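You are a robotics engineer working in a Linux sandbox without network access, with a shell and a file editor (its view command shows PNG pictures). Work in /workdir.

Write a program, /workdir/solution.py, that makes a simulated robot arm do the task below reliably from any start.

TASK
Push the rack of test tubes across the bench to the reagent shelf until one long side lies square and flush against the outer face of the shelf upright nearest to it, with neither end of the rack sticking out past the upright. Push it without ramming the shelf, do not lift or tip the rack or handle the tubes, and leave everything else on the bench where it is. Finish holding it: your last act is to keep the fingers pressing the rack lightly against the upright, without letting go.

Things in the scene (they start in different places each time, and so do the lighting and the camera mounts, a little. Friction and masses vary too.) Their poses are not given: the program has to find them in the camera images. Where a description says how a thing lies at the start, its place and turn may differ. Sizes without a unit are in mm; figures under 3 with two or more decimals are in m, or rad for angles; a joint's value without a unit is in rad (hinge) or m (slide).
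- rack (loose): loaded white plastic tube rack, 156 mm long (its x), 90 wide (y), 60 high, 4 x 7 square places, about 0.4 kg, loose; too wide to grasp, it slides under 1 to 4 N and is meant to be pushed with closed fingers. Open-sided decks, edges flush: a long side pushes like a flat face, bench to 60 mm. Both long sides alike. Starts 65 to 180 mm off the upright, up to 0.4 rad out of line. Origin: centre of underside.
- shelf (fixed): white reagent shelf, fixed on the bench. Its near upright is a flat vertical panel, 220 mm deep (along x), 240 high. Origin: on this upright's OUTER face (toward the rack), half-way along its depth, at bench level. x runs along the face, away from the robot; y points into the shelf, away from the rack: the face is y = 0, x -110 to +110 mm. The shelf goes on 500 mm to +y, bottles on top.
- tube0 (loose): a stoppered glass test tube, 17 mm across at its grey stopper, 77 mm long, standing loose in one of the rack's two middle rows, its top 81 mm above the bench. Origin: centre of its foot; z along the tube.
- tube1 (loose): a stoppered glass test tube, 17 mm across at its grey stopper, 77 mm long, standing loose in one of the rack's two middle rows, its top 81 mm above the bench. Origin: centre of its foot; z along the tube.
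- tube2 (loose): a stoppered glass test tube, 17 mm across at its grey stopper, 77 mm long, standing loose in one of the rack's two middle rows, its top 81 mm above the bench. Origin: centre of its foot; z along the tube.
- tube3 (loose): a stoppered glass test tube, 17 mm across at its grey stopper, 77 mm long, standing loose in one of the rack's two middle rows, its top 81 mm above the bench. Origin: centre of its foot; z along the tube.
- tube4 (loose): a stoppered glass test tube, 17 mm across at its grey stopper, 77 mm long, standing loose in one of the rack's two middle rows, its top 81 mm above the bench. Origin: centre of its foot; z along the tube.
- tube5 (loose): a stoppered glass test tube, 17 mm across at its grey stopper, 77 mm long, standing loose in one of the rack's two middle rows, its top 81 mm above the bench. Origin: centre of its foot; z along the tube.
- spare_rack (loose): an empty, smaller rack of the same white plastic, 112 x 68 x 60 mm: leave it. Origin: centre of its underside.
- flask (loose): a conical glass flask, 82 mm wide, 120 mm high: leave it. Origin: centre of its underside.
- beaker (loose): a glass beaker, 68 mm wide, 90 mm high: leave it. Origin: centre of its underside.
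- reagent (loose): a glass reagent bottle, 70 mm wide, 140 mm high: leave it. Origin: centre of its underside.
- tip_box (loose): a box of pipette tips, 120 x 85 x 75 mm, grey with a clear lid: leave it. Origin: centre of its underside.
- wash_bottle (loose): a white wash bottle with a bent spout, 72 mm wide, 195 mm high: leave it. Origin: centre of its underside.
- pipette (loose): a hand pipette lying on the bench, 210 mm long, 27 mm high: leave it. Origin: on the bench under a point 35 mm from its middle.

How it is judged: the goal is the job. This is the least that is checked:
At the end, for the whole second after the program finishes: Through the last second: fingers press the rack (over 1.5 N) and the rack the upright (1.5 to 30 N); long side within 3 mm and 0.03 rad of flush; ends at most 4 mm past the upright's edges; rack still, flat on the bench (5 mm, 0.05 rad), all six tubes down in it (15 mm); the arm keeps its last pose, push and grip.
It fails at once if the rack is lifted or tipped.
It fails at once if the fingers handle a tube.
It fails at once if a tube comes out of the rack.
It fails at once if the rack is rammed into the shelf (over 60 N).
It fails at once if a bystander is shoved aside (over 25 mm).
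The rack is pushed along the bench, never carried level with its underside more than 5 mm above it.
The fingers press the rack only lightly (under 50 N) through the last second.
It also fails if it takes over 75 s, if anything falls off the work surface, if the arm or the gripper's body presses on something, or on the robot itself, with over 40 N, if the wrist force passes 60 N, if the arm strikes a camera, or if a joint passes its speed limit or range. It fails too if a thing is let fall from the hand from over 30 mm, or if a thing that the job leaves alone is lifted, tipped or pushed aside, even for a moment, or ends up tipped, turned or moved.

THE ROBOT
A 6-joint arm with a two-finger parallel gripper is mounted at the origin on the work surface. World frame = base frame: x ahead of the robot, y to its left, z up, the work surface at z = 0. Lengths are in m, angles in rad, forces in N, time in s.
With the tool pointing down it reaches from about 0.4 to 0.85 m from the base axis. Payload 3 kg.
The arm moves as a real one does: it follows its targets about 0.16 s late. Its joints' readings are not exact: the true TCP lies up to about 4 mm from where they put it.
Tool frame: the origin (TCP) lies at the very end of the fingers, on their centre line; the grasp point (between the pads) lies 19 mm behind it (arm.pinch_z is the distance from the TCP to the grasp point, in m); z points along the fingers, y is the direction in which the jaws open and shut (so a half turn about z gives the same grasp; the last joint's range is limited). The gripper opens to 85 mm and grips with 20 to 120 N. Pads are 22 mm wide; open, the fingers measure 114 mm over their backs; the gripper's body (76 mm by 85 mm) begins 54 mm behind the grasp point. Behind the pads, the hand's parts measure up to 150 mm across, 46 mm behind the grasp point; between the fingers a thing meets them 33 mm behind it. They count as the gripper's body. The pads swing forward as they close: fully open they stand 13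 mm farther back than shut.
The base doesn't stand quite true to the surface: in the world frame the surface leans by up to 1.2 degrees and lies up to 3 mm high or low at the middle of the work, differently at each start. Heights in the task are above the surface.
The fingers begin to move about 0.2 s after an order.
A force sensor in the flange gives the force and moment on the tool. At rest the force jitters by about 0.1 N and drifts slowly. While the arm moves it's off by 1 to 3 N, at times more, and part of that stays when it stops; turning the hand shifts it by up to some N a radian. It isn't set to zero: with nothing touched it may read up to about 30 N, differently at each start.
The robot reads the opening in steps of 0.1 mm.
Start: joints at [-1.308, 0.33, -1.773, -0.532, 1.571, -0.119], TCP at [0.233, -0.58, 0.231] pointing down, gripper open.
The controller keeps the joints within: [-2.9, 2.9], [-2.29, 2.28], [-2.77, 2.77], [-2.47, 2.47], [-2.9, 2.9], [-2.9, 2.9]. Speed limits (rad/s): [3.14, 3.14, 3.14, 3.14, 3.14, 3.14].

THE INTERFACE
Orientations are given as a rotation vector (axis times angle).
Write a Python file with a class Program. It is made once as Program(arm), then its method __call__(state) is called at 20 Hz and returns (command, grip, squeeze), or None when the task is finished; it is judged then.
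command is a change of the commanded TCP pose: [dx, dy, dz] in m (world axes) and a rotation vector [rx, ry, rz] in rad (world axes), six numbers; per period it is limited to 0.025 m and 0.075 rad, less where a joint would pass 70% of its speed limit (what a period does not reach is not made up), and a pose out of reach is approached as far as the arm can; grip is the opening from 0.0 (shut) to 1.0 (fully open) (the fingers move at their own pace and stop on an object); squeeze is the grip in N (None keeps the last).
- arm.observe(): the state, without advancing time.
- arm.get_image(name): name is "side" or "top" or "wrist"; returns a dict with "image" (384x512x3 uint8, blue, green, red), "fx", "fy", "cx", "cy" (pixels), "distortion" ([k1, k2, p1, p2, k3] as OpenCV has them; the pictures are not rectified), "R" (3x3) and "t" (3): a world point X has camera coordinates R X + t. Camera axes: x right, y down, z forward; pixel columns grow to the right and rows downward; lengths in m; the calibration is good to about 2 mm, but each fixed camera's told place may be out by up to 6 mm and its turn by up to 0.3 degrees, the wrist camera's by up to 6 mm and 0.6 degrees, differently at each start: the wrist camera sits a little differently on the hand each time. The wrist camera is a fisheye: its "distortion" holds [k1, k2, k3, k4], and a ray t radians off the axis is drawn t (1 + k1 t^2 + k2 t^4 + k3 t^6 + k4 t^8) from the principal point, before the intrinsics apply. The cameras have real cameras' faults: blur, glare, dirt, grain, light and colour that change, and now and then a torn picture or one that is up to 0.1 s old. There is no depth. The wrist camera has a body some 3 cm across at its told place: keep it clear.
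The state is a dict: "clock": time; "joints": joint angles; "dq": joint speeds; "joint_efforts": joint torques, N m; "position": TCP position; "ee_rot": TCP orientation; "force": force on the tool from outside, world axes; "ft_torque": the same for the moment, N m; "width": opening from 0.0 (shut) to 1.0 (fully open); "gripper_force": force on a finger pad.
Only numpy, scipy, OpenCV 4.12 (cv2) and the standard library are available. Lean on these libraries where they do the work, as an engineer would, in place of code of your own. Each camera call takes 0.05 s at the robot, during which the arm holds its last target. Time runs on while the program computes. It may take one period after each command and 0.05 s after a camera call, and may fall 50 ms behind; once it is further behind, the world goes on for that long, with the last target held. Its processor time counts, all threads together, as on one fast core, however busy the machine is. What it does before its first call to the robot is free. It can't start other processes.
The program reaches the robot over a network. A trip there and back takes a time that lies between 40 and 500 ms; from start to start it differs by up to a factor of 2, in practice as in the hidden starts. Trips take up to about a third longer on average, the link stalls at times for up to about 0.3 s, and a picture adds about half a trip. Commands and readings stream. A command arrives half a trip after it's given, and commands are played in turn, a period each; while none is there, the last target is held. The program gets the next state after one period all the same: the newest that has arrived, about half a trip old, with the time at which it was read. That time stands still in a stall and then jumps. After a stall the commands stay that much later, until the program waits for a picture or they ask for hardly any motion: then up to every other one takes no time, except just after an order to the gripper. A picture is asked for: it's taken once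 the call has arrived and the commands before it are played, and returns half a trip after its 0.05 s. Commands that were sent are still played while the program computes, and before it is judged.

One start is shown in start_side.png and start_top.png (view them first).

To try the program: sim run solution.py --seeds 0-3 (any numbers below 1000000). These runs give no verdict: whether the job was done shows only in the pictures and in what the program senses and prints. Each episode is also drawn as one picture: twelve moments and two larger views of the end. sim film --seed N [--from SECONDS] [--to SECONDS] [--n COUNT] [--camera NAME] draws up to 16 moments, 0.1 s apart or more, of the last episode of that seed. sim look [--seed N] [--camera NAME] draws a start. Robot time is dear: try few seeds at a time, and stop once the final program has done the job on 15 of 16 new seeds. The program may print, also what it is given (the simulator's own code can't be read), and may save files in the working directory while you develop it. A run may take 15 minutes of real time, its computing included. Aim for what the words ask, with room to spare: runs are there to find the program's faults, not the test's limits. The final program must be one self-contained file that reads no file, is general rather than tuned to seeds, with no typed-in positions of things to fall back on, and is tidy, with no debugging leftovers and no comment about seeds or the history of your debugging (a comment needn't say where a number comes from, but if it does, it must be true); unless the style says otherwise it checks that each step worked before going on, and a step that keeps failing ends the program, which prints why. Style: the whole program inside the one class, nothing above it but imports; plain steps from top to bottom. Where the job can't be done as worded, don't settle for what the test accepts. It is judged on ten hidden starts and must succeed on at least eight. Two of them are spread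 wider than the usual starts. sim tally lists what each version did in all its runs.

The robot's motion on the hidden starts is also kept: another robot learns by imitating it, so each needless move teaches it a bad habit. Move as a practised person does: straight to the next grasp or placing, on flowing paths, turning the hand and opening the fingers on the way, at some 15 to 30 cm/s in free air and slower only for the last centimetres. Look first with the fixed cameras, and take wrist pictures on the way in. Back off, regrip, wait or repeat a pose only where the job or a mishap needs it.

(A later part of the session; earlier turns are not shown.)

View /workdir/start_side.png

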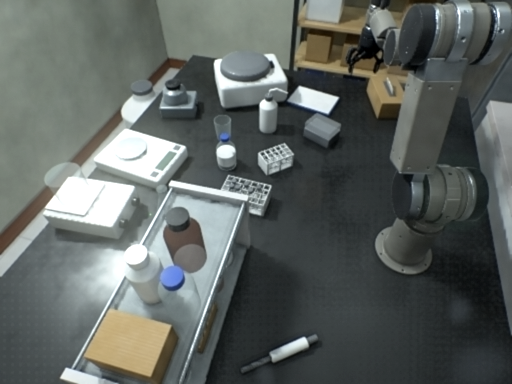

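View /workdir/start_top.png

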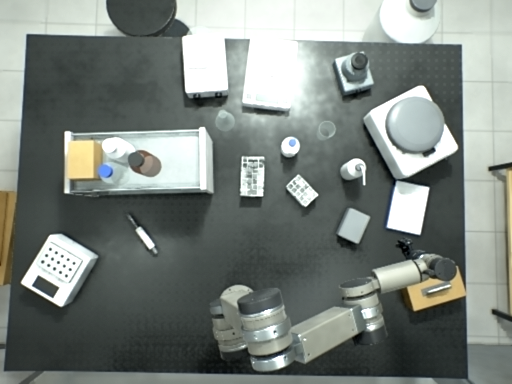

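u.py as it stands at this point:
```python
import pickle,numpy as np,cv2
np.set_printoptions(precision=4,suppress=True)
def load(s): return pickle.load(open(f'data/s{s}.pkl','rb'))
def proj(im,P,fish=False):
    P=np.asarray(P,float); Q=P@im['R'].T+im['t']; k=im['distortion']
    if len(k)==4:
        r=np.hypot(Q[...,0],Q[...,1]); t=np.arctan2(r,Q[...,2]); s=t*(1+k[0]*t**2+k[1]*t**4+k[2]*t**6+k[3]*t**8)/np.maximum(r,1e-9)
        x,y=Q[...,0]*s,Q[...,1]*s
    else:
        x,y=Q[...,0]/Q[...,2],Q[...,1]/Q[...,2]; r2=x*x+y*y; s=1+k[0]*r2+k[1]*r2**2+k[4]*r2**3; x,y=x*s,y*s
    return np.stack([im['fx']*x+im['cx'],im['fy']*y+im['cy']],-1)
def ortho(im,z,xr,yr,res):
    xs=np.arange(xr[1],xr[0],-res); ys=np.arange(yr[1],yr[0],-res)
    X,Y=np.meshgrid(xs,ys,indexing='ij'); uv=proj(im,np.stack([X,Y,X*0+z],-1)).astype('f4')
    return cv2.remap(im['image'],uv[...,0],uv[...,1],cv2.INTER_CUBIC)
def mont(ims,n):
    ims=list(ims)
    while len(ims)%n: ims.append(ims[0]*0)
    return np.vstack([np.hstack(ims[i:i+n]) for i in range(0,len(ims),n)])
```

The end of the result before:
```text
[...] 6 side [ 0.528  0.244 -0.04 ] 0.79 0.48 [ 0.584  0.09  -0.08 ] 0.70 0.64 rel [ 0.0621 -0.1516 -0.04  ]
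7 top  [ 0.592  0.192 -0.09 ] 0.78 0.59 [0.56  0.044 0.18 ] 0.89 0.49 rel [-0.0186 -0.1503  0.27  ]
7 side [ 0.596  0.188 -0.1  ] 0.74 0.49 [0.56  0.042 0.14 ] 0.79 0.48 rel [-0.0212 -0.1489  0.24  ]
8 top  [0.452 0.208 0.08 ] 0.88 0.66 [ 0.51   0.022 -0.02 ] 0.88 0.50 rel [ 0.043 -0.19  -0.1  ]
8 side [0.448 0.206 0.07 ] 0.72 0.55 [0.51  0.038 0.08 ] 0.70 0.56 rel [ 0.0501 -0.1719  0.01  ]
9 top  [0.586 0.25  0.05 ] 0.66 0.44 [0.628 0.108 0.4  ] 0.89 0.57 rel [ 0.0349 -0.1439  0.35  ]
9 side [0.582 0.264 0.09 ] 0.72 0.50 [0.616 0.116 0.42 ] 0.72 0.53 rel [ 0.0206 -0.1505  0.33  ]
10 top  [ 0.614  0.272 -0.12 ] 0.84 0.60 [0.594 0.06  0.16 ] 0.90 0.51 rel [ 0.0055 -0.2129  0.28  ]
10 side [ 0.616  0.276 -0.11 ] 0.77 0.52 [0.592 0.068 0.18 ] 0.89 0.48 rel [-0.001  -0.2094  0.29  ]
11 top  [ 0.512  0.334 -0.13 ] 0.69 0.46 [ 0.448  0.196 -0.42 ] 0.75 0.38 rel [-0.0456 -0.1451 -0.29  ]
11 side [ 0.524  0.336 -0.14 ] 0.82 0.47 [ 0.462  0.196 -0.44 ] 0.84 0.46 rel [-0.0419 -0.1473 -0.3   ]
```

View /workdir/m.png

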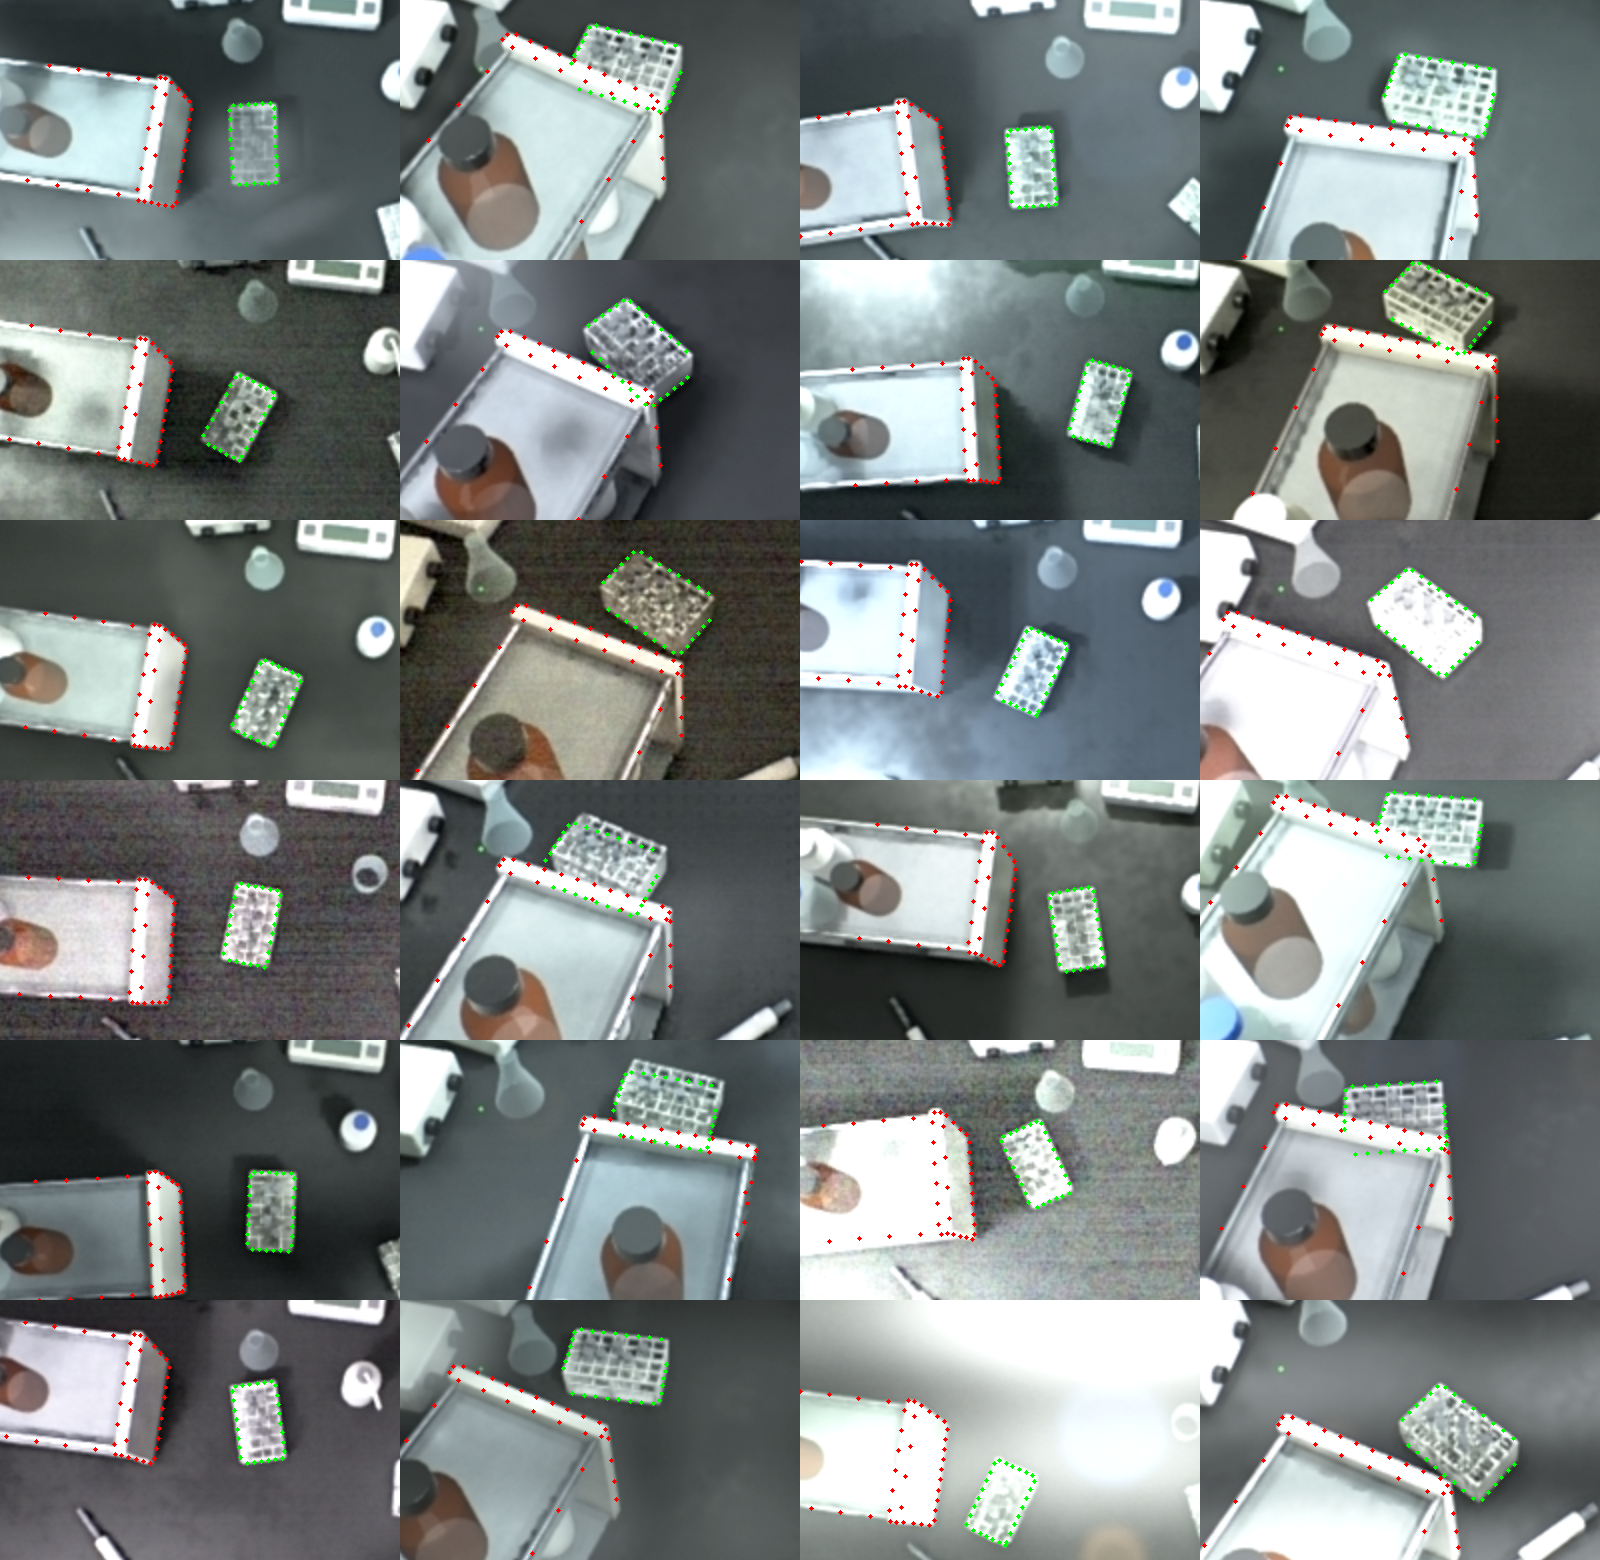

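```bash
cd /workdir; cat > exp1.py <<'E'
import numpy as np, pickle, time, os
from scipy.spatial.transform import Rotation as Ro
SH=np.array([0.496,0.218,0.075]); RK=np.array([0.556,-0.002,-0.25])
class Program:
    def __init__(s, arm):
        s.arm=arm; s.g=None; s.log=[]; s.ims=[]
    def __call__(s, st):
        s.st=st
        if s.g is None:
            s.p=st['position'].copy(); s.R=Ro.from_rotvec(st['ee_rot']); s.g=s.run()
        r=next(s.g,None)
        s.log.append((st,s.p.copy(),s.R.as_rotvec()))
        if r is None: pickle.dump((s.log,s.ims),open('/workdir/data/exp.pkl','wb'))
        return r
    def rot(s,yaw,tilt=.2):
        return Ro.from_euler('ZYX',[yaw+np.pi/2,-tilt,np.pi])
    def step(s,p,R):
        c=np.r_[p-s.p,(R*s.R.inv()).as_rotvec()]; s.p=p.copy(); s.R=R
        return c,0.0,40
    def move(s,p,R,T,pics=()):
        p0,R0=s.p.copy(),s.R; rv=(R*R0.inv()).as_rotvec(); n=int(T*20)
        for i in range(1,n+1):
            u=i/n; u=u*u*(3-2*u)
            yield s.step(p0+(p-p0)*u,Ro.from_rotvec(rv*u)*R0)
            if i in pics: s.pic()
    def pic(s):
        a=s.arm.observe(); im=s.arm.get_image('wrist'); s.ims.append((len(s.log),a,im,s.arm.observe()))
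    def run(s):
        ex=np.array([np.cos(RK[2]),np.sin(RK[2])]); ey=np.array([-ex[1],ex[0]])
        c=RK[:2]+.035*ex-.08*ey
        R=s.rot(RK[2])
        yield from s.move(np.r_[c,.23],R,3.4,(50,60))
        yield from s.move(np.r_[c,.028],R,1.5,(2,10,16,22))
        for i in range(8): yield s.step(s.p,s.R)
        s.pic(); f0=s.st['force'].copy()
        n=np.array([-np.sin(SH[2]),np.cos(SH[2]),0]); t=np.array([n[1],-n[0],0])
        yaw=RK[2]
        for i in range(400):
            d=(np.r_[SH[:2],0]-s.p)@n-.101
            v=.05 if d>.025 else .008
            lat=-.45 if d>.02 else 0
            yaw=min(yaw+.008,SH[2])
            yield s.step(s.p+(n+lat*t)*v*.05,s.rot(yaw))
            if i%8==7 and d>.01: s.pic()
            if -(s.st['force']-f0)@n>9 or d<-.02: break
        for i in range(20): yield s.step(s.p,s.R)
        s.pic(); s.ims.append((0,0,s.arm.get_image('top'),0))
E
sim run exp1.py --seeds 3; ls pics
```

```text
seed 3: ran (20.29 s)
  peaks (forces smoothed over 0.04 s; joint_speed as a share of its limit): {'wrist_N': 1.27, 'joint_speed': 0.21}
seed 3 drawn, picture: /workdir/pics/film_13_3.png
1 run
film_13_3.png
look_1.png
look_2.png
look_3.png
look_4.png
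look_5.png
```

View /workdir/pics/film_13_3.png

```bash
cd /workdir; cp data/exp.pkl data/exp1.pkl; python3 -c "
from u import *
log,ims=pickle.load(open('data/exp1.pkl','rb'))
print(len(ims))
cv2.imwrite('m.png',mont([i[2]['image'] for i in ims[:12]],3))
for k,(st,p,r) in enumerate(log):
    if k<80 or k>100 and (k<130 or k%4==0): print(k,'%.3f'%st['clock'],p,st['position'],st['force'].round(1), '%.2f'%st['width'])
print(log[-1][0]['joints'])
"
```

View /workdir/m.png

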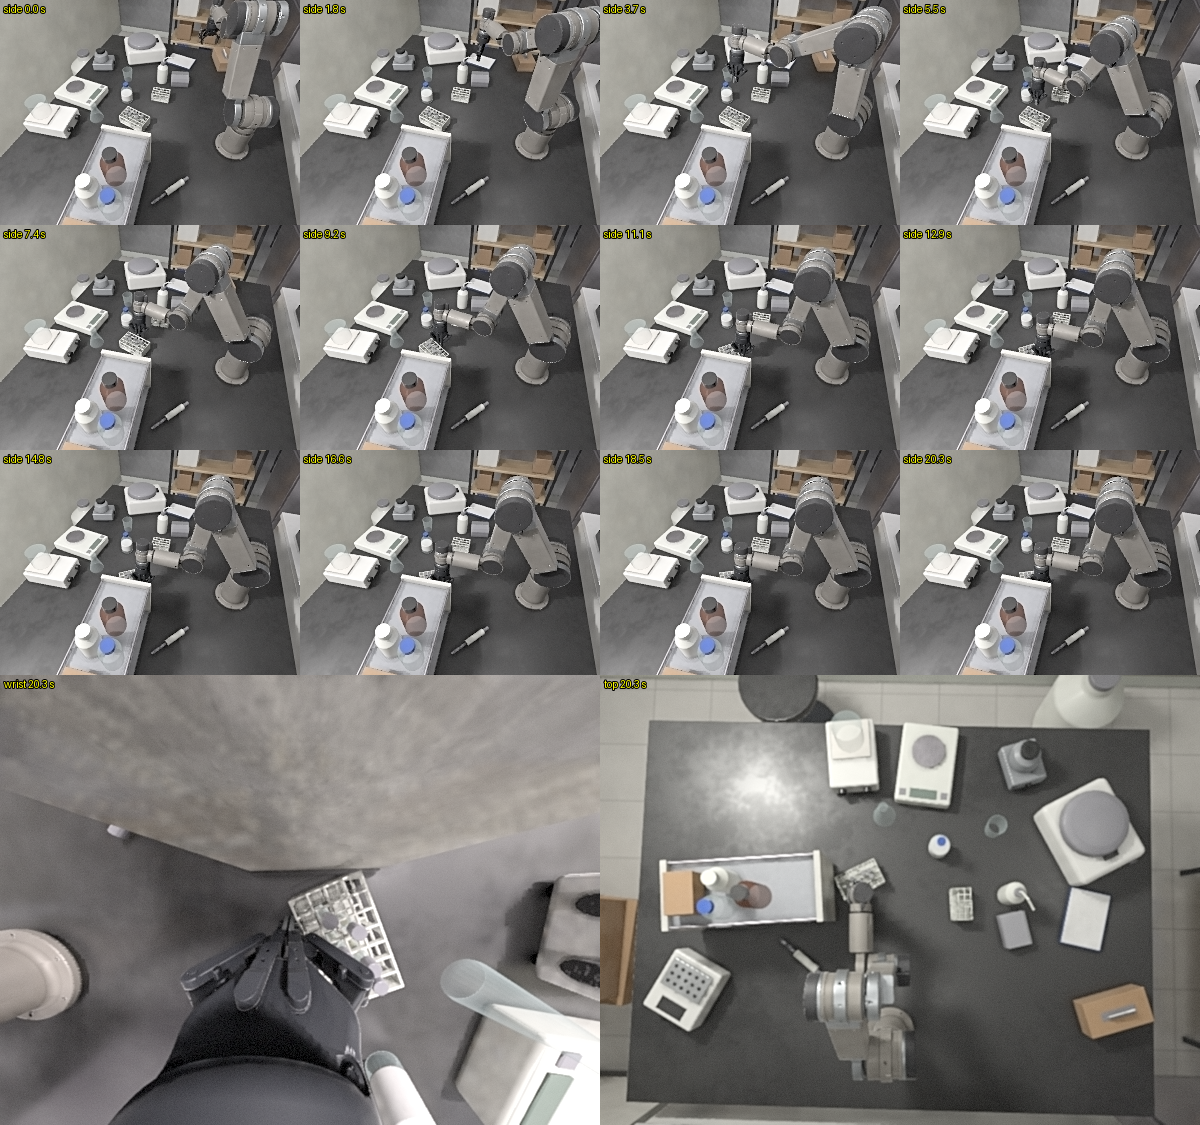

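```text
23
0 0.000 [ 0.2332 -0.5794  0.2307] [ 0.2329 -0.5797  0.2307] [3.9 0.2 0.7] 1.00
1 0.025 [ 0.2338 -0.5785  0.2307] [ 0.2329 -0.5797  0.2307] [3.9 0.1 0.7] 1.00
2 0.075 [ 0.2349 -0.5769  0.2307] [ 0.2329 -0.5797  0.2307] [3.9 0.1 0.6] 1.00
3 0.125 [ 0.2363 -0.5748  0.2307] [ 0.2329 -0.5797  0.2307] [3.9 0.2 0.6] 1.00
4 0.175 [ 0.2381 -0.5721  0.2307] [ 0.2329 -0.5797  0.2307] [3.8 0.3 0.7] 1.00
5 0.225 [ 0.2404 -0.5689  0.2307] [ 0.2329 -0.5797  0.2307] [ 3.8 -0.1  0.6] 1.00
6 0.275 [ 0.2429 -0.5652  0.2307] [ 0.2329 -0.5795  0.231 ] [4.  0.1 0.7] 0.95
7 0.325 [ 0.2458 -0.5609  0.2307] [ 0.2327 -0.5784  0.2309] [ 3.3 -0.7  0.3] 0.87
8 0.375 [ 0.2491 -0.5562  0.2307] [ 0.2333 -0.5762  0.2305] [ 3.3 -0.3 -0.8] 0.79
9 0.425 [ 0.2527 -0.5509  0.2307] [ 0.2351 -0.5737  0.2307] [ 3.6 -0.  -0.5] 0.71
10 0.475 [ 0.2566 -0.5453  0.2307] [ 0.2378 -0.5705  0.231 ] [ 3.6 -1.4  0.4] 0.62
11 0.525 [ 0.2607 -0.5392  0.2307] [ 0.2407 -0.5666  0.231 ] [ 3.5 -0.8  0.5] 0.53
12 0.575 [ 0.2652 -0.5327  0.2307] [ 0.2439 -0.5624  0.2311] [ 2.9 -0.3  1.1] 0.44
13 0.625 [ 0.2699 -0.5258  0.2306] [ 0.2473 -0.5577  0.2311] [ 3.4 -0.2  1. ] 0.35
14 0.675 [ 0.2749 -0.5185  0.2306] [ 0.2509 -0.5527  0.2311] [3.5 0.2 0.1] 0.25
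15 0.725 [ 0.2802 -0.5109  0.2306] [ 0.2547 -0.5472  0.2312] [ 3.6  0.5 -0.1] 0.16
16 0.775 [ 0.2856 -0.5029  0.2306] [ 0.2588 -0.5413  0.2312] [ 3.2 -0.5 -0.6] 0.07
17 0.825 [ 0.2913 -0.4946  0.2306] [ 0.2632 -0.5349  0.2311] [ 3.7  0.7 -0.9] 0.00
18 0.875 [ 0.2972 -0.486   0.2306] [ 0.2678 -0.5282  0.2311] [ 4.3  0.3 -0.1] 0.00
19 0.925 [ 0.3033 -0.4772  0.2306] [ 0.2728 -0.5211  0.2311] [ 3.3 -0.3 -0.2] 0.00
20 0.975 [ 0.3096 -0.468   0.2306] [ 0.2779 -0.5137  0.2312] [ 3.5  0.3 -0.4] 0.00
21 1.025 [ 0.316  -0.4586  0.2305] [ 0.2833 -0.5059  0.2311] [3.1 0.7 0.3] 0.00
22 1.075 [ 0.3226 -0.449   0.2305] [ 0.2889 -0.4977  0.2311] [ 3.   0.2 -0.5] 0.00
23 1.125 [ 0.3293 -0.4392  0.2305] [ 0.2948 -0.4893  0.2311] [ 3.4 -0.1 -0.9] 0.00
24 1.175 [ 0.3362 -0.4292  0.2305] [ 0.3008 -0.4806  0.2312] [ 3.2 -0.2  0.2] 0.00
25 1.225 [ 0.3431 -0.4191  0.2305] [ 0.307  -0.4716  0.2311] [ 2.9 -0.5  0. ] 0.00
26 1.275 [ 0.3502 -0.4088  0.2305] [ 0.3134 -0.4623  0.2311] [ 2.6  0.3 -0.1] 0.00
27 1.325 [ 0.3574 -0.3983  0.2305] [ 0.32   -0.4529  0.2311] [ 3.  -0.1  0.9] 0.00
28 1.375 [ 0.3646 -0.3878  0.2304] [ 0.3267 -0.4432  0.2311] [ 2.9 -0.2  1.2] 0.00
29 1.425 [ 0.3719 -0.3771  0.2304] [ 0.3335 -0.4333  0.2311] [3.6 0.  1.1] 0.00
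30 1.475 [ 0.3793 -0.3664  0.2304] [ 0.3405 -0.4232  0.2311] [ 3.5 -0.1 -0.1] 0.00
31 1.525 [ 0.3867 -0.3556  0.2304] [ 0.3475 -0.413   0.2311] [ 2.1 -1.1 -0. ] 0.00
32 1.575 [ 0.3941 -0.3448  0.2304] [ 0.3547 -0.4027  0.2311] [ 2.  -0.4  0.6] 0.00
33 1.625 [ 0.4015 -0.3339  0.2304] [ 0.3619 -0.3922  0.2311] [ 1.9 -0.3  0.6] 0.00
34 1.675 [ 0.409  -0.3231  0.2303] [ 0.3692 -0.3816  0.2311] [ 3.1 -0.3  0.9] 0.00
35 1.725 [ 0.4164 -0.3123  0.2303] [ 0.3765 -0.371   0.231 ] [ 3.9 -0.9  1.6] 0.00
36 1.775 [ 0.4238 -0.3015  0.2303] [ 0.3839 -0.3603  0.231 ] [ 2.7 -0.5  0.5] 0.00
37 1.825 [ 0.4311 -0.2908  0.2303] [ 0.3913 -0.3496  0.2311] [ 2.2 -0.2  0.6] 0.00
38 1.875 [ 0.4385 -0.2801  0.2303] [ 0.3988 -0.3388  0.2311] [ 2.9 -0.5 -1. ] 0.00
39 1.925 [ 0.4457 -0.2696  0.2303] [ 0.4063 -0.3281  0.2312] [ 2.7 -0.8 -0.3] 0.00
40 1.975 [ 0.4529 -0.2591  0.2303] [ 0.4138 -0.3175  0.2313] [ 2.5 -0.9  0.6] 0.00
41 2.025 [ 0.4599 -0.2488  0.2302] [ 0.4213 -0.3068  0.2314] [1.2 0.3 0.6] 0.00
42 2.075 [ 0.4669 -0.2386  0.2302] [ 0.4288 -0.2962  0.2316] [1.1 0.5 0.4] 0.00
43 2.125 [ 0.4738 -0.2286  0.2302] [ 0.4361 -0.2856  0.2317] [ 1.8 -0.5  0.8] 0.00
44 2.175 [ 0.4805 -0.2188  0.2302] [ 0.4432 -0.2749  0.2319] [ 1.6  0.3 -0.8] 0.00
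45 2.225 [ 0.4871 -0.2092  0.2302] [ 0.45   -0.2641  0.232 ] [ 2.5 -0.4  0.5] 0.00
46 2.275 [ 0.4935 -0.1999  0.2302] [ 0.4564 -0.2532  0.2322] [ 3.1 -0.  -0.2] 0.00
47 2.325 [ 0.4998 -0.1907  0.2302] [ 0.463  -0.2426  0.2322] [2.7 0.  0.1] 0.00
48 2.375 [ 0.5059 -0.1819  0.2301] [ 0.4699 -0.2327  0.2327] [ 1.6 -0.3  0.9] 0.00
49 2.425 [ 0.5118 -0.1733  0.2301] [ 0.4769 -0.2231  0.2331] [ 2.1 -1.6  1.4] 0.00
50 2.475 [ 0.5174 -0.165   0.2301] [ 0.4833 -0.2134  0.233 ] [ 1.7 -1.   0.1] 0.00
51 2.658 [ 0.5229 -0.157   0.2301] [ 0.5043 -0.1825  0.233 ] [ 2.9  0.1 -1. ] 0.00
52 2.708 [ 0.5281 -0.1494  0.2301] [ 0.507  -0.1784  0.2328] [ 2.1 -0.2 -0.3] 0.00
53 2.758 [ 0.5331 -0.1421  0.2301] [ 0.5092 -0.1754  0.2325] [ 1.3 -1.2  0.7] 0.00
54 2.808 [ 0.5379 -0.1352  0.2301] [ 0.5124 -0.1713  0.2322] [ 1.5 -1.8 -0.1] 0.00
55 2.858 [ 0.5423 -0.1287  0.2301] [ 0.5165 -0.1657  0.2321] [ 1.7 -1.7  0.1] 0.00
56 2.908 [ 0.5465 -0.1226  0.2301] [ 0.5211 -0.1592  0.2319] [ 0.9 -1.1 -1.4] 0.00
57 2.958 [ 0.5504 -0.1169  0.23  ] [ 0.5259 -0.1523  0.2319] [ 2.3 -1.3 -0.5] 0.00
58 3.008 [ 0.554  -0.1117  0.23  ] [ 0.5307 -0.1454  0.2319] [ 1.3 -1.3 -0.1] 0.00
59 3.058 [ 0.5572 -0.107   0.23  ] [ 0.5354 -0.1386  0.2318] [ 1.  -1.6 -0.3] 0.00
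60 3.108 [ 0.5601 -0.1027  0.23  ] [ 0.5398 -0.1321  0.2318] [ 0.9 -0.4 -0.7] 0.00
61 3.292 [ 0.5627 -0.099   0.23  ] [ 0.553  -0.1125  0.2317] [ 1.9 -0.9 -0.3] 0.00
62 3.342 [ 0.5649 -0.0958  0.23  ] [ 0.5547 -0.1101  0.2315] [ 1.3 -1.4 -0.6] 0.00
63 3.392 [ 0.5668 -0.0931  0.23  ] [ 0.5561 -0.1083  0.2314] [ 1.1 -2.  -0.1] 0.00
64 3.442 [ 0.5682 -0.091   0.23  ] [ 0.5578 -0.106   0.2312] [ 0.8 -1.7  0.4] 0.00
65 3.492 [ 0.5693 -0.0894  0.23  ] [ 0.5598 -0.1032  0.2311] [ 1.7 -1.8  0.5] 0.00
66 3.542 [ 0.5699 -0.0885  0.23  ] [ 0.5619 -0.1002  0.231 ] [ 1.  -0.7  0.2] 0.00
67 3.592 [ 0.5701 -0.0882  0.23  ] [ 0.5639 -0.0973  0.2309] [ 1.6 -1.1  0.3] 0.00
68 3.642 [ 0.5701 -0.0882  0.2293] [ 0.5657 -0.0947  0.2308] [ 1.7 -1.6  0.2] 0.00
69 3.692 [ 0.5701 -0.0882  0.2274] [ 0.5672 -0.0925  0.2307] [ 1.7 -1.1 -0. ] 0.00
70 3.742 [ 0.5701 -0.0882  0.2243] [ 0.5683 -0.0909  0.2307] [ 2.2 -0.5  0.7] 0.00
71 3.933 [ 0.5701 -0.0882  0.2202] [ 0.5693 -0.0885  0.2284] [ 2.  -1.1  0.1] 0.00
72 3.983 [ 0.5701 -0.0882  0.215 ] [ 0.5693 -0.0883  0.228 ] [ 1.7 -1.1  0.1] 0.00
73 4.033 [ 0.5701 -0.0882  0.209 ] [ 0.5694 -0.0883  0.2275] [ 1.4 -1.  -0.3] 0.00
74 4.083 [ 0.5701 -0.0882  0.2021] [ 0.5706 -0.0887  0.2276] [ 0.9 -0.9  0.7] 0.00
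75 4.133 [ 0.5701 -0.0882  0.1946] [ 0.5719 -0.0892  0.2268] [ 2.2 -1.6  1.3] 0.00
76 4.175 [ 0.5701 -0.0882  0.1864] [ 0.572  -0.0892  0.2238] [ 2.4 -0.9  0.9] 0.00
77 4.233 [ 0.5701 -0.0882  0.1776] [ 0.5717 -0.0891  0.2177] [ 2.2 -1.1  0.2] 0.00
78 4.283 [ 0.5701 -0.0882  0.1684] [ 0.5715 -0.0891  0.2118] [ 1.8 -1.2  0.8] 0.00
79 4.467 [ 0.5701 -0.0882  0.1589] [ 0.5714 -0.089   0.1871] [ 1.9 -1.  -0.3] 0.00
101 5.833 [ 0.5701 -0.0882  0.028 ] [ 0.57   -0.0885  0.0312] [ 2.  -1.4 -0.3] 0.00
102 5.883 [ 0.5701 -0.0882  0.028 ] [ 0.5699 -0.0885  0.0299] [ 1.5 -0.7 -0.6] 0.00
103 5.933 [ 0.5701 -0.0882  0.028 ] [ 0.5698 -0.0884  0.0292] [ 1.7 -0.9 -0.2] 0.00
104 5.983 [ 0.5701 -0.0882  0.028 ] [ 0.5699 -0.0884  0.0288] [ 1.7 -1.   0.1] 0.00
105 6.033 [ 0.5701 -0.0882  0.028 ] [ 0.5699 -0.0884  0.0287] [ 1.7 -0.9  0.1] 0.00
106 6.083 [ 0.5688 -0.0858  0.028 ] [ 0.5699 -0.0884  0.0286] [ 1.6 -0.9 -0.2] 0.00
107 6.275 [ 0.5675 -0.0834  0.028 ] [ 0.5699 -0.0884  0.0285] [ 1.8 -1.  -0. ] 0.00
108 6.325 [ 0.5662 -0.0809  0.028 ] [ 0.5699 -0.0884  0.0285] [ 1.8 -0.8  0.2] 0.00
109 6.375 [ 0.5649 -0.0785  0.028 ] [ 0.5699 -0.0884  0.0285] [ 1.7 -1.1 -0.1] 0.00
110 6.425 [ 0.5636 -0.0761  0.028 ] [ 0.5698 -0.0877  0.0285] [ 2.4 -1.8  0.5] 0.00
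111 6.475 [ 0.5623 -0.0737  0.028 ] [ 0.5686 -0.0858  0.0276] [ 1.8 -1.8  0.4] 0.00
112 6.525 [ 0.561  -0.0713  0.028 ] [ 0.567  -0.0836  0.0265] [ 1.2 -1.3  0. ] 0.00
113 6.575 [ 0.5596 -0.0689  0.028 ] [ 0.5652 -0.0812  0.0253] [ 2.  -1.1  0.4] 0.00
114 6.625 [ 0.5583 -0.0665  0.028 ] [ 0.5637 -0.0787  0.0249] [ 2.  -0.5  0.2] 0.00
115 6.800 [ 0.557  -0.0641  0.028 ] [ 0.5603 -0.0711  0.0268] [ 1.6 -1.  -0.4] 0.00
116 6.858 [ 0.5557 -0.0617  0.028 ] [ 0.5598 -0.0699  0.0273] [ 1.4 -1.  -0.4] 0.00
117 6.908 [ 0.5544 -0.0593  0.028 ] [ 0.5595 -0.0691  0.0277] [ 2.  -1.7 -0. ] 0.00
118 6.958 [ 0.5531 -0.0569  0.028 ] [ 0.5589 -0.068   0.0279] [ 1.7 -1.4 -0.1] 0.00
119 7.000 [ 0.5518 -0.0545  0.028 ] [ 0.5582 -0.0666  0.028 ] [ 2.1 -1.9  0.4] 0.00
120 7.050 [ 0.5505 -0.052   0.028 ] [ 0.5572 -0.0646  0.0282] [ 2.3 -1.7  0.1] 0.00
121 7.108 [ 0.5492 -0.0496  0.028 ] [ 0.5559 -0.0621  0.0284] [ 2.2 -1.7 -0.2] 0.00
122 7.158 [ 0.5479 -0.0472  0.028 ] [ 0.5547 -0.0598  0.0284] [ 2.  -1.5 -0. ] 0.00
123 7.317 [ 0.5466 -0.0448  0.028 ] [ 0.5509 -0.0525  0.0287] [ 2.  -3.4  0.4] 0.00
124 7.317 [ 0.5452 -0.0424  0.028 ] [ 0.5509 -0.0525  0.0287] [ 2.  -3.4  0.4] 0.00
125 7.450 [ 0.5439 -0.04    0.028 ] [ 0.5496 -0.05    0.0287] [ 1.7 -2.1  0.1] 0.00
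126 7.492 [ 0.5426 -0.0376  0.028 ] [ 0.5495 -0.0498  0.0287] [ 2.1 -2.7 -0.1] 0.00
127 7.550 [ 0.5413 -0.0352  0.028 ] [ 0.5491 -0.0492  0.0287] [ 2.6 -3.  -0.4] 0.00
128 7.592 [ 0.54   -0.0328  0.028 ] [ 0.5486 -0.0483  0.0287] [ 2.4 -3.   0.2] 0.00
129 7.650 [ 0.5387 -0.0304  0.028 ] [ 0.5475 -0.0463  0.0287] [ 2.5 -2.6  0.4] 0.00
132 8.025 [ 0.5348 -0.0231  0.028 ] [ 0.5392 -0.0315  0.0286] [ 2.  -2.2  1. ] 0.00
136 8.225 [ 0.5295 -0.0135  0.028 ] [ 0.5361 -0.026   0.0286] [ 2.1 -2.4 -0. ] 0.00
140 8.558 [ 0.5243 -0.0039  0.028 ] [ 0.5288 -0.0124  0.0286] [ 2.5 -2.  -0.6] 0.00
144 8.758 [0.5191 0.0058 0.028 ] [ 0.5256 -0.0069  0.0286] [ 2.2 -2.2 -0.3] 0.00
148 9.092 [0.5138 0.0154 0.028 ] [0.5183 0.0068 0.0286] [ 1.9 -2.2 -0.2] 0.00
152 9.292 [0.5086 0.025  0.028 ] [0.5152 0.0124 0.0286] [ 1.8 -2.7  0.1] 0.00
156 9.625 [0.5034 0.0347 0.028 ] [0.5077 0.0257 0.0285] [ 2.  -2.3  0.1] 0.00
160 9.825 [0.4981 0.0443 0.028 ] [0.5047 0.0312 0.0285] [ 2.2 -2.9 -0.1] 0.00
164 10.158 [0.4929 0.0539 0.028 ] [0.4973 0.045  0.0285] [ 2.1 -2.4  0.1] 0.00
168 10.367 [0.4876 0.0636 0.028 ] [0.4942 0.0509 0.0286] [ 1.  -2.2 -0.6] 0.00
172 10.700 [0.4824 0.0732 0.028 ] [0.4869 0.0647 0.0287] [ 2.1 -2.6 -0.4] 0.00
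176 10.900 [0.4772 0.0828 0.028 ] [0.484  0.0702 0.029 ] [ 1.7 -2.7 -0.1] 0.00
180 11.300 [0.473  0.0905 0.028 ] [0.4767 0.0846 0.0299] [ 1.6 -2.6 -0.8] 0.00
184 11.500 [0.4722 0.092  0.028 ] [0.4747 0.0886 0.0303] [ 1.5 -2.  -0.5] 0.00
188 11.833 [0.4714 0.0935 0.028 ] [0.4722 0.0919 0.0289] [ 1.6 -2.2 -0.2] 0.00
192 12.033 [0.4705 0.0951 0.028 ] [0.4716 0.0928 0.0287] [ 1.9 -2.2 -0.2] 0.00
196 12.367 [0.4704 0.0967 0.028 ] [0.4704 0.095  0.0286] [ 1.9 -2.6  0. ] -0.00
200 12.567 [0.4703 0.0983 0.028 ] [0.4703 0.0959 0.0286] [ 2.  -2.2 -0. ] -0.00
204 12.908 [0.4702 0.0999 0.028 ] [0.47   0.0982 0.0285] [ 1.7 -2.  -0. ] -0.00
208 13.108 [0.47   0.1015 0.028 ] [0.4699 0.0991 0.0284] [ 1.5 -2.4 -0.2] -0.00
212 13.458 [0.4699 0.1031 0.028 ] [0.4695 0.1016 0.0284] [ 2.  -2.2 -0.2] -0.00
216 13.658 [0.4698 0.1047 0.028 ] [0.4693 0.1025 0.0283] [ 2.1 -2.  -0. ] -0.00
220 14.000 [0.4697 0.1062 0.028 ] [0.469  0.1047 0.0282] [ 1.6 -2.1  0.3] -0.00
224 14.200 [0.4696 0.1078 0.028 ] [0.4688 0.1057 0.0282] [ 1.8 -1.9 -0.1] -0.00
228 14.400 [0.4694 0.1094 0.028 ] [0.4685 0.1072 0.0281] [ 1.9 -2.7 -0.2] -0.00
232 14.600 [0.4693 0.111  0.028 ] [0.4682 0.1087 0.028 ] [ 1.1 -2.3 -0.1] -0.00
236 14.800 [0.4692 0.1126 0.028 ] [0.469  0.1103 0.0284] [ 1.3 -2.4 -0.7] -0.00
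240 15.000 [0.4691 0.1142 0.028 ] [0.4691 0.1119 0.0286] [ 1.3 -2.3 -0.4] -0.00
244 15.200 [0.469  0.1158 0.028 ] [0.469  0.1135 0.0286] [ 1.7 -2.7  0.2] -0.00
248 15.400 [0.4688 0.1174 0.028 ] [0.4689 0.1151 0.0286] [ 1.8 -2.4 -0.1] -0.00
252 15.600 [0.4687 0.119  0.028 ] [0.4688 0.1166 0.0286] [ 1.8 -2.1 -0.3] -0.00
256 15.800 [0.4686 0.1206 0.028 ] [0.4686 0.1182 0.0286] [ 2.5 -2.6  0.3] -0.00
260 16.000 [0.4685 0.1222 0.028 ] [0.4686 0.1198 0.0286] [ 2.3 -2.7  0.2] -0.00
264 16.200 [0.4684 0.1238 0.028 ] [0.4685 0.1214 0.0286] [ 1.7 -2.5  0.2] -0.00
268 16.400 [0.4682 0.1254 0.028 ] [0.4683 0.123  0.0286] [ 1.4 -2.7  0.3] -0.00
272 16.592 [0.4681 0.127  0.028 ] [0.4682 0.1245 0.0286] [ 1.4 -2.1 -0.2] -0.00
276 16.800 [0.468  0.1286 0.028 ] [0.4681 0.1261 0.0286] [ 1.4 -2.4 -0.6] -0.00
280 17.000 [0.4679 0.1302 0.028 ] [0.468  0.1277 0.0286] [ 1.5 -2.   0.2] -0.00
284 17.200 [0.4678 0.1318 0.028 ] [0.4679 0.1293 0.0285] [ 2.1 -1.7  0.3] -0.00
288 17.400 [0.4676 0.1334 0.028 ] [0.4677 0.1309 0.0286] [ 1.3 -1.9  0.1] -0.00
292 17.600 [0.4675 0.135  0.028 ] [0.4676 0.1325 0.0286] [ 1.9 -2.   0.1] -0.00
296 17.800 [0.4675 0.1354 0.028 ] [0.4675 0.1341 0.0286] [ 1.9 -2.   0.3] -0.00
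300 18.000 [0.4675 0.1354 0.028 ] [0.4674 0.1349 0.0285] [ 2.1 -2.   0.1] -0.00
304 18.200 [0.4675 0.1354 0.028 ] [0.4674 0.135  0.0285] [ 2.  -2.1  0.3] -0.00
308 18.400 [0.4675 0.1354 0.028 ] [0.4674 0.135  0.0285] [ 2.  -2.2  0.2] -0.00
312 18.600 [0.4675 0.1354 0.028 ] [0.4674 0.135  0.0285] [ 2.  -2.2  0.2] -0.00
[ 0.0332  0.6364 -2.4213 -1.4786  1.7714 -1.6132]
```

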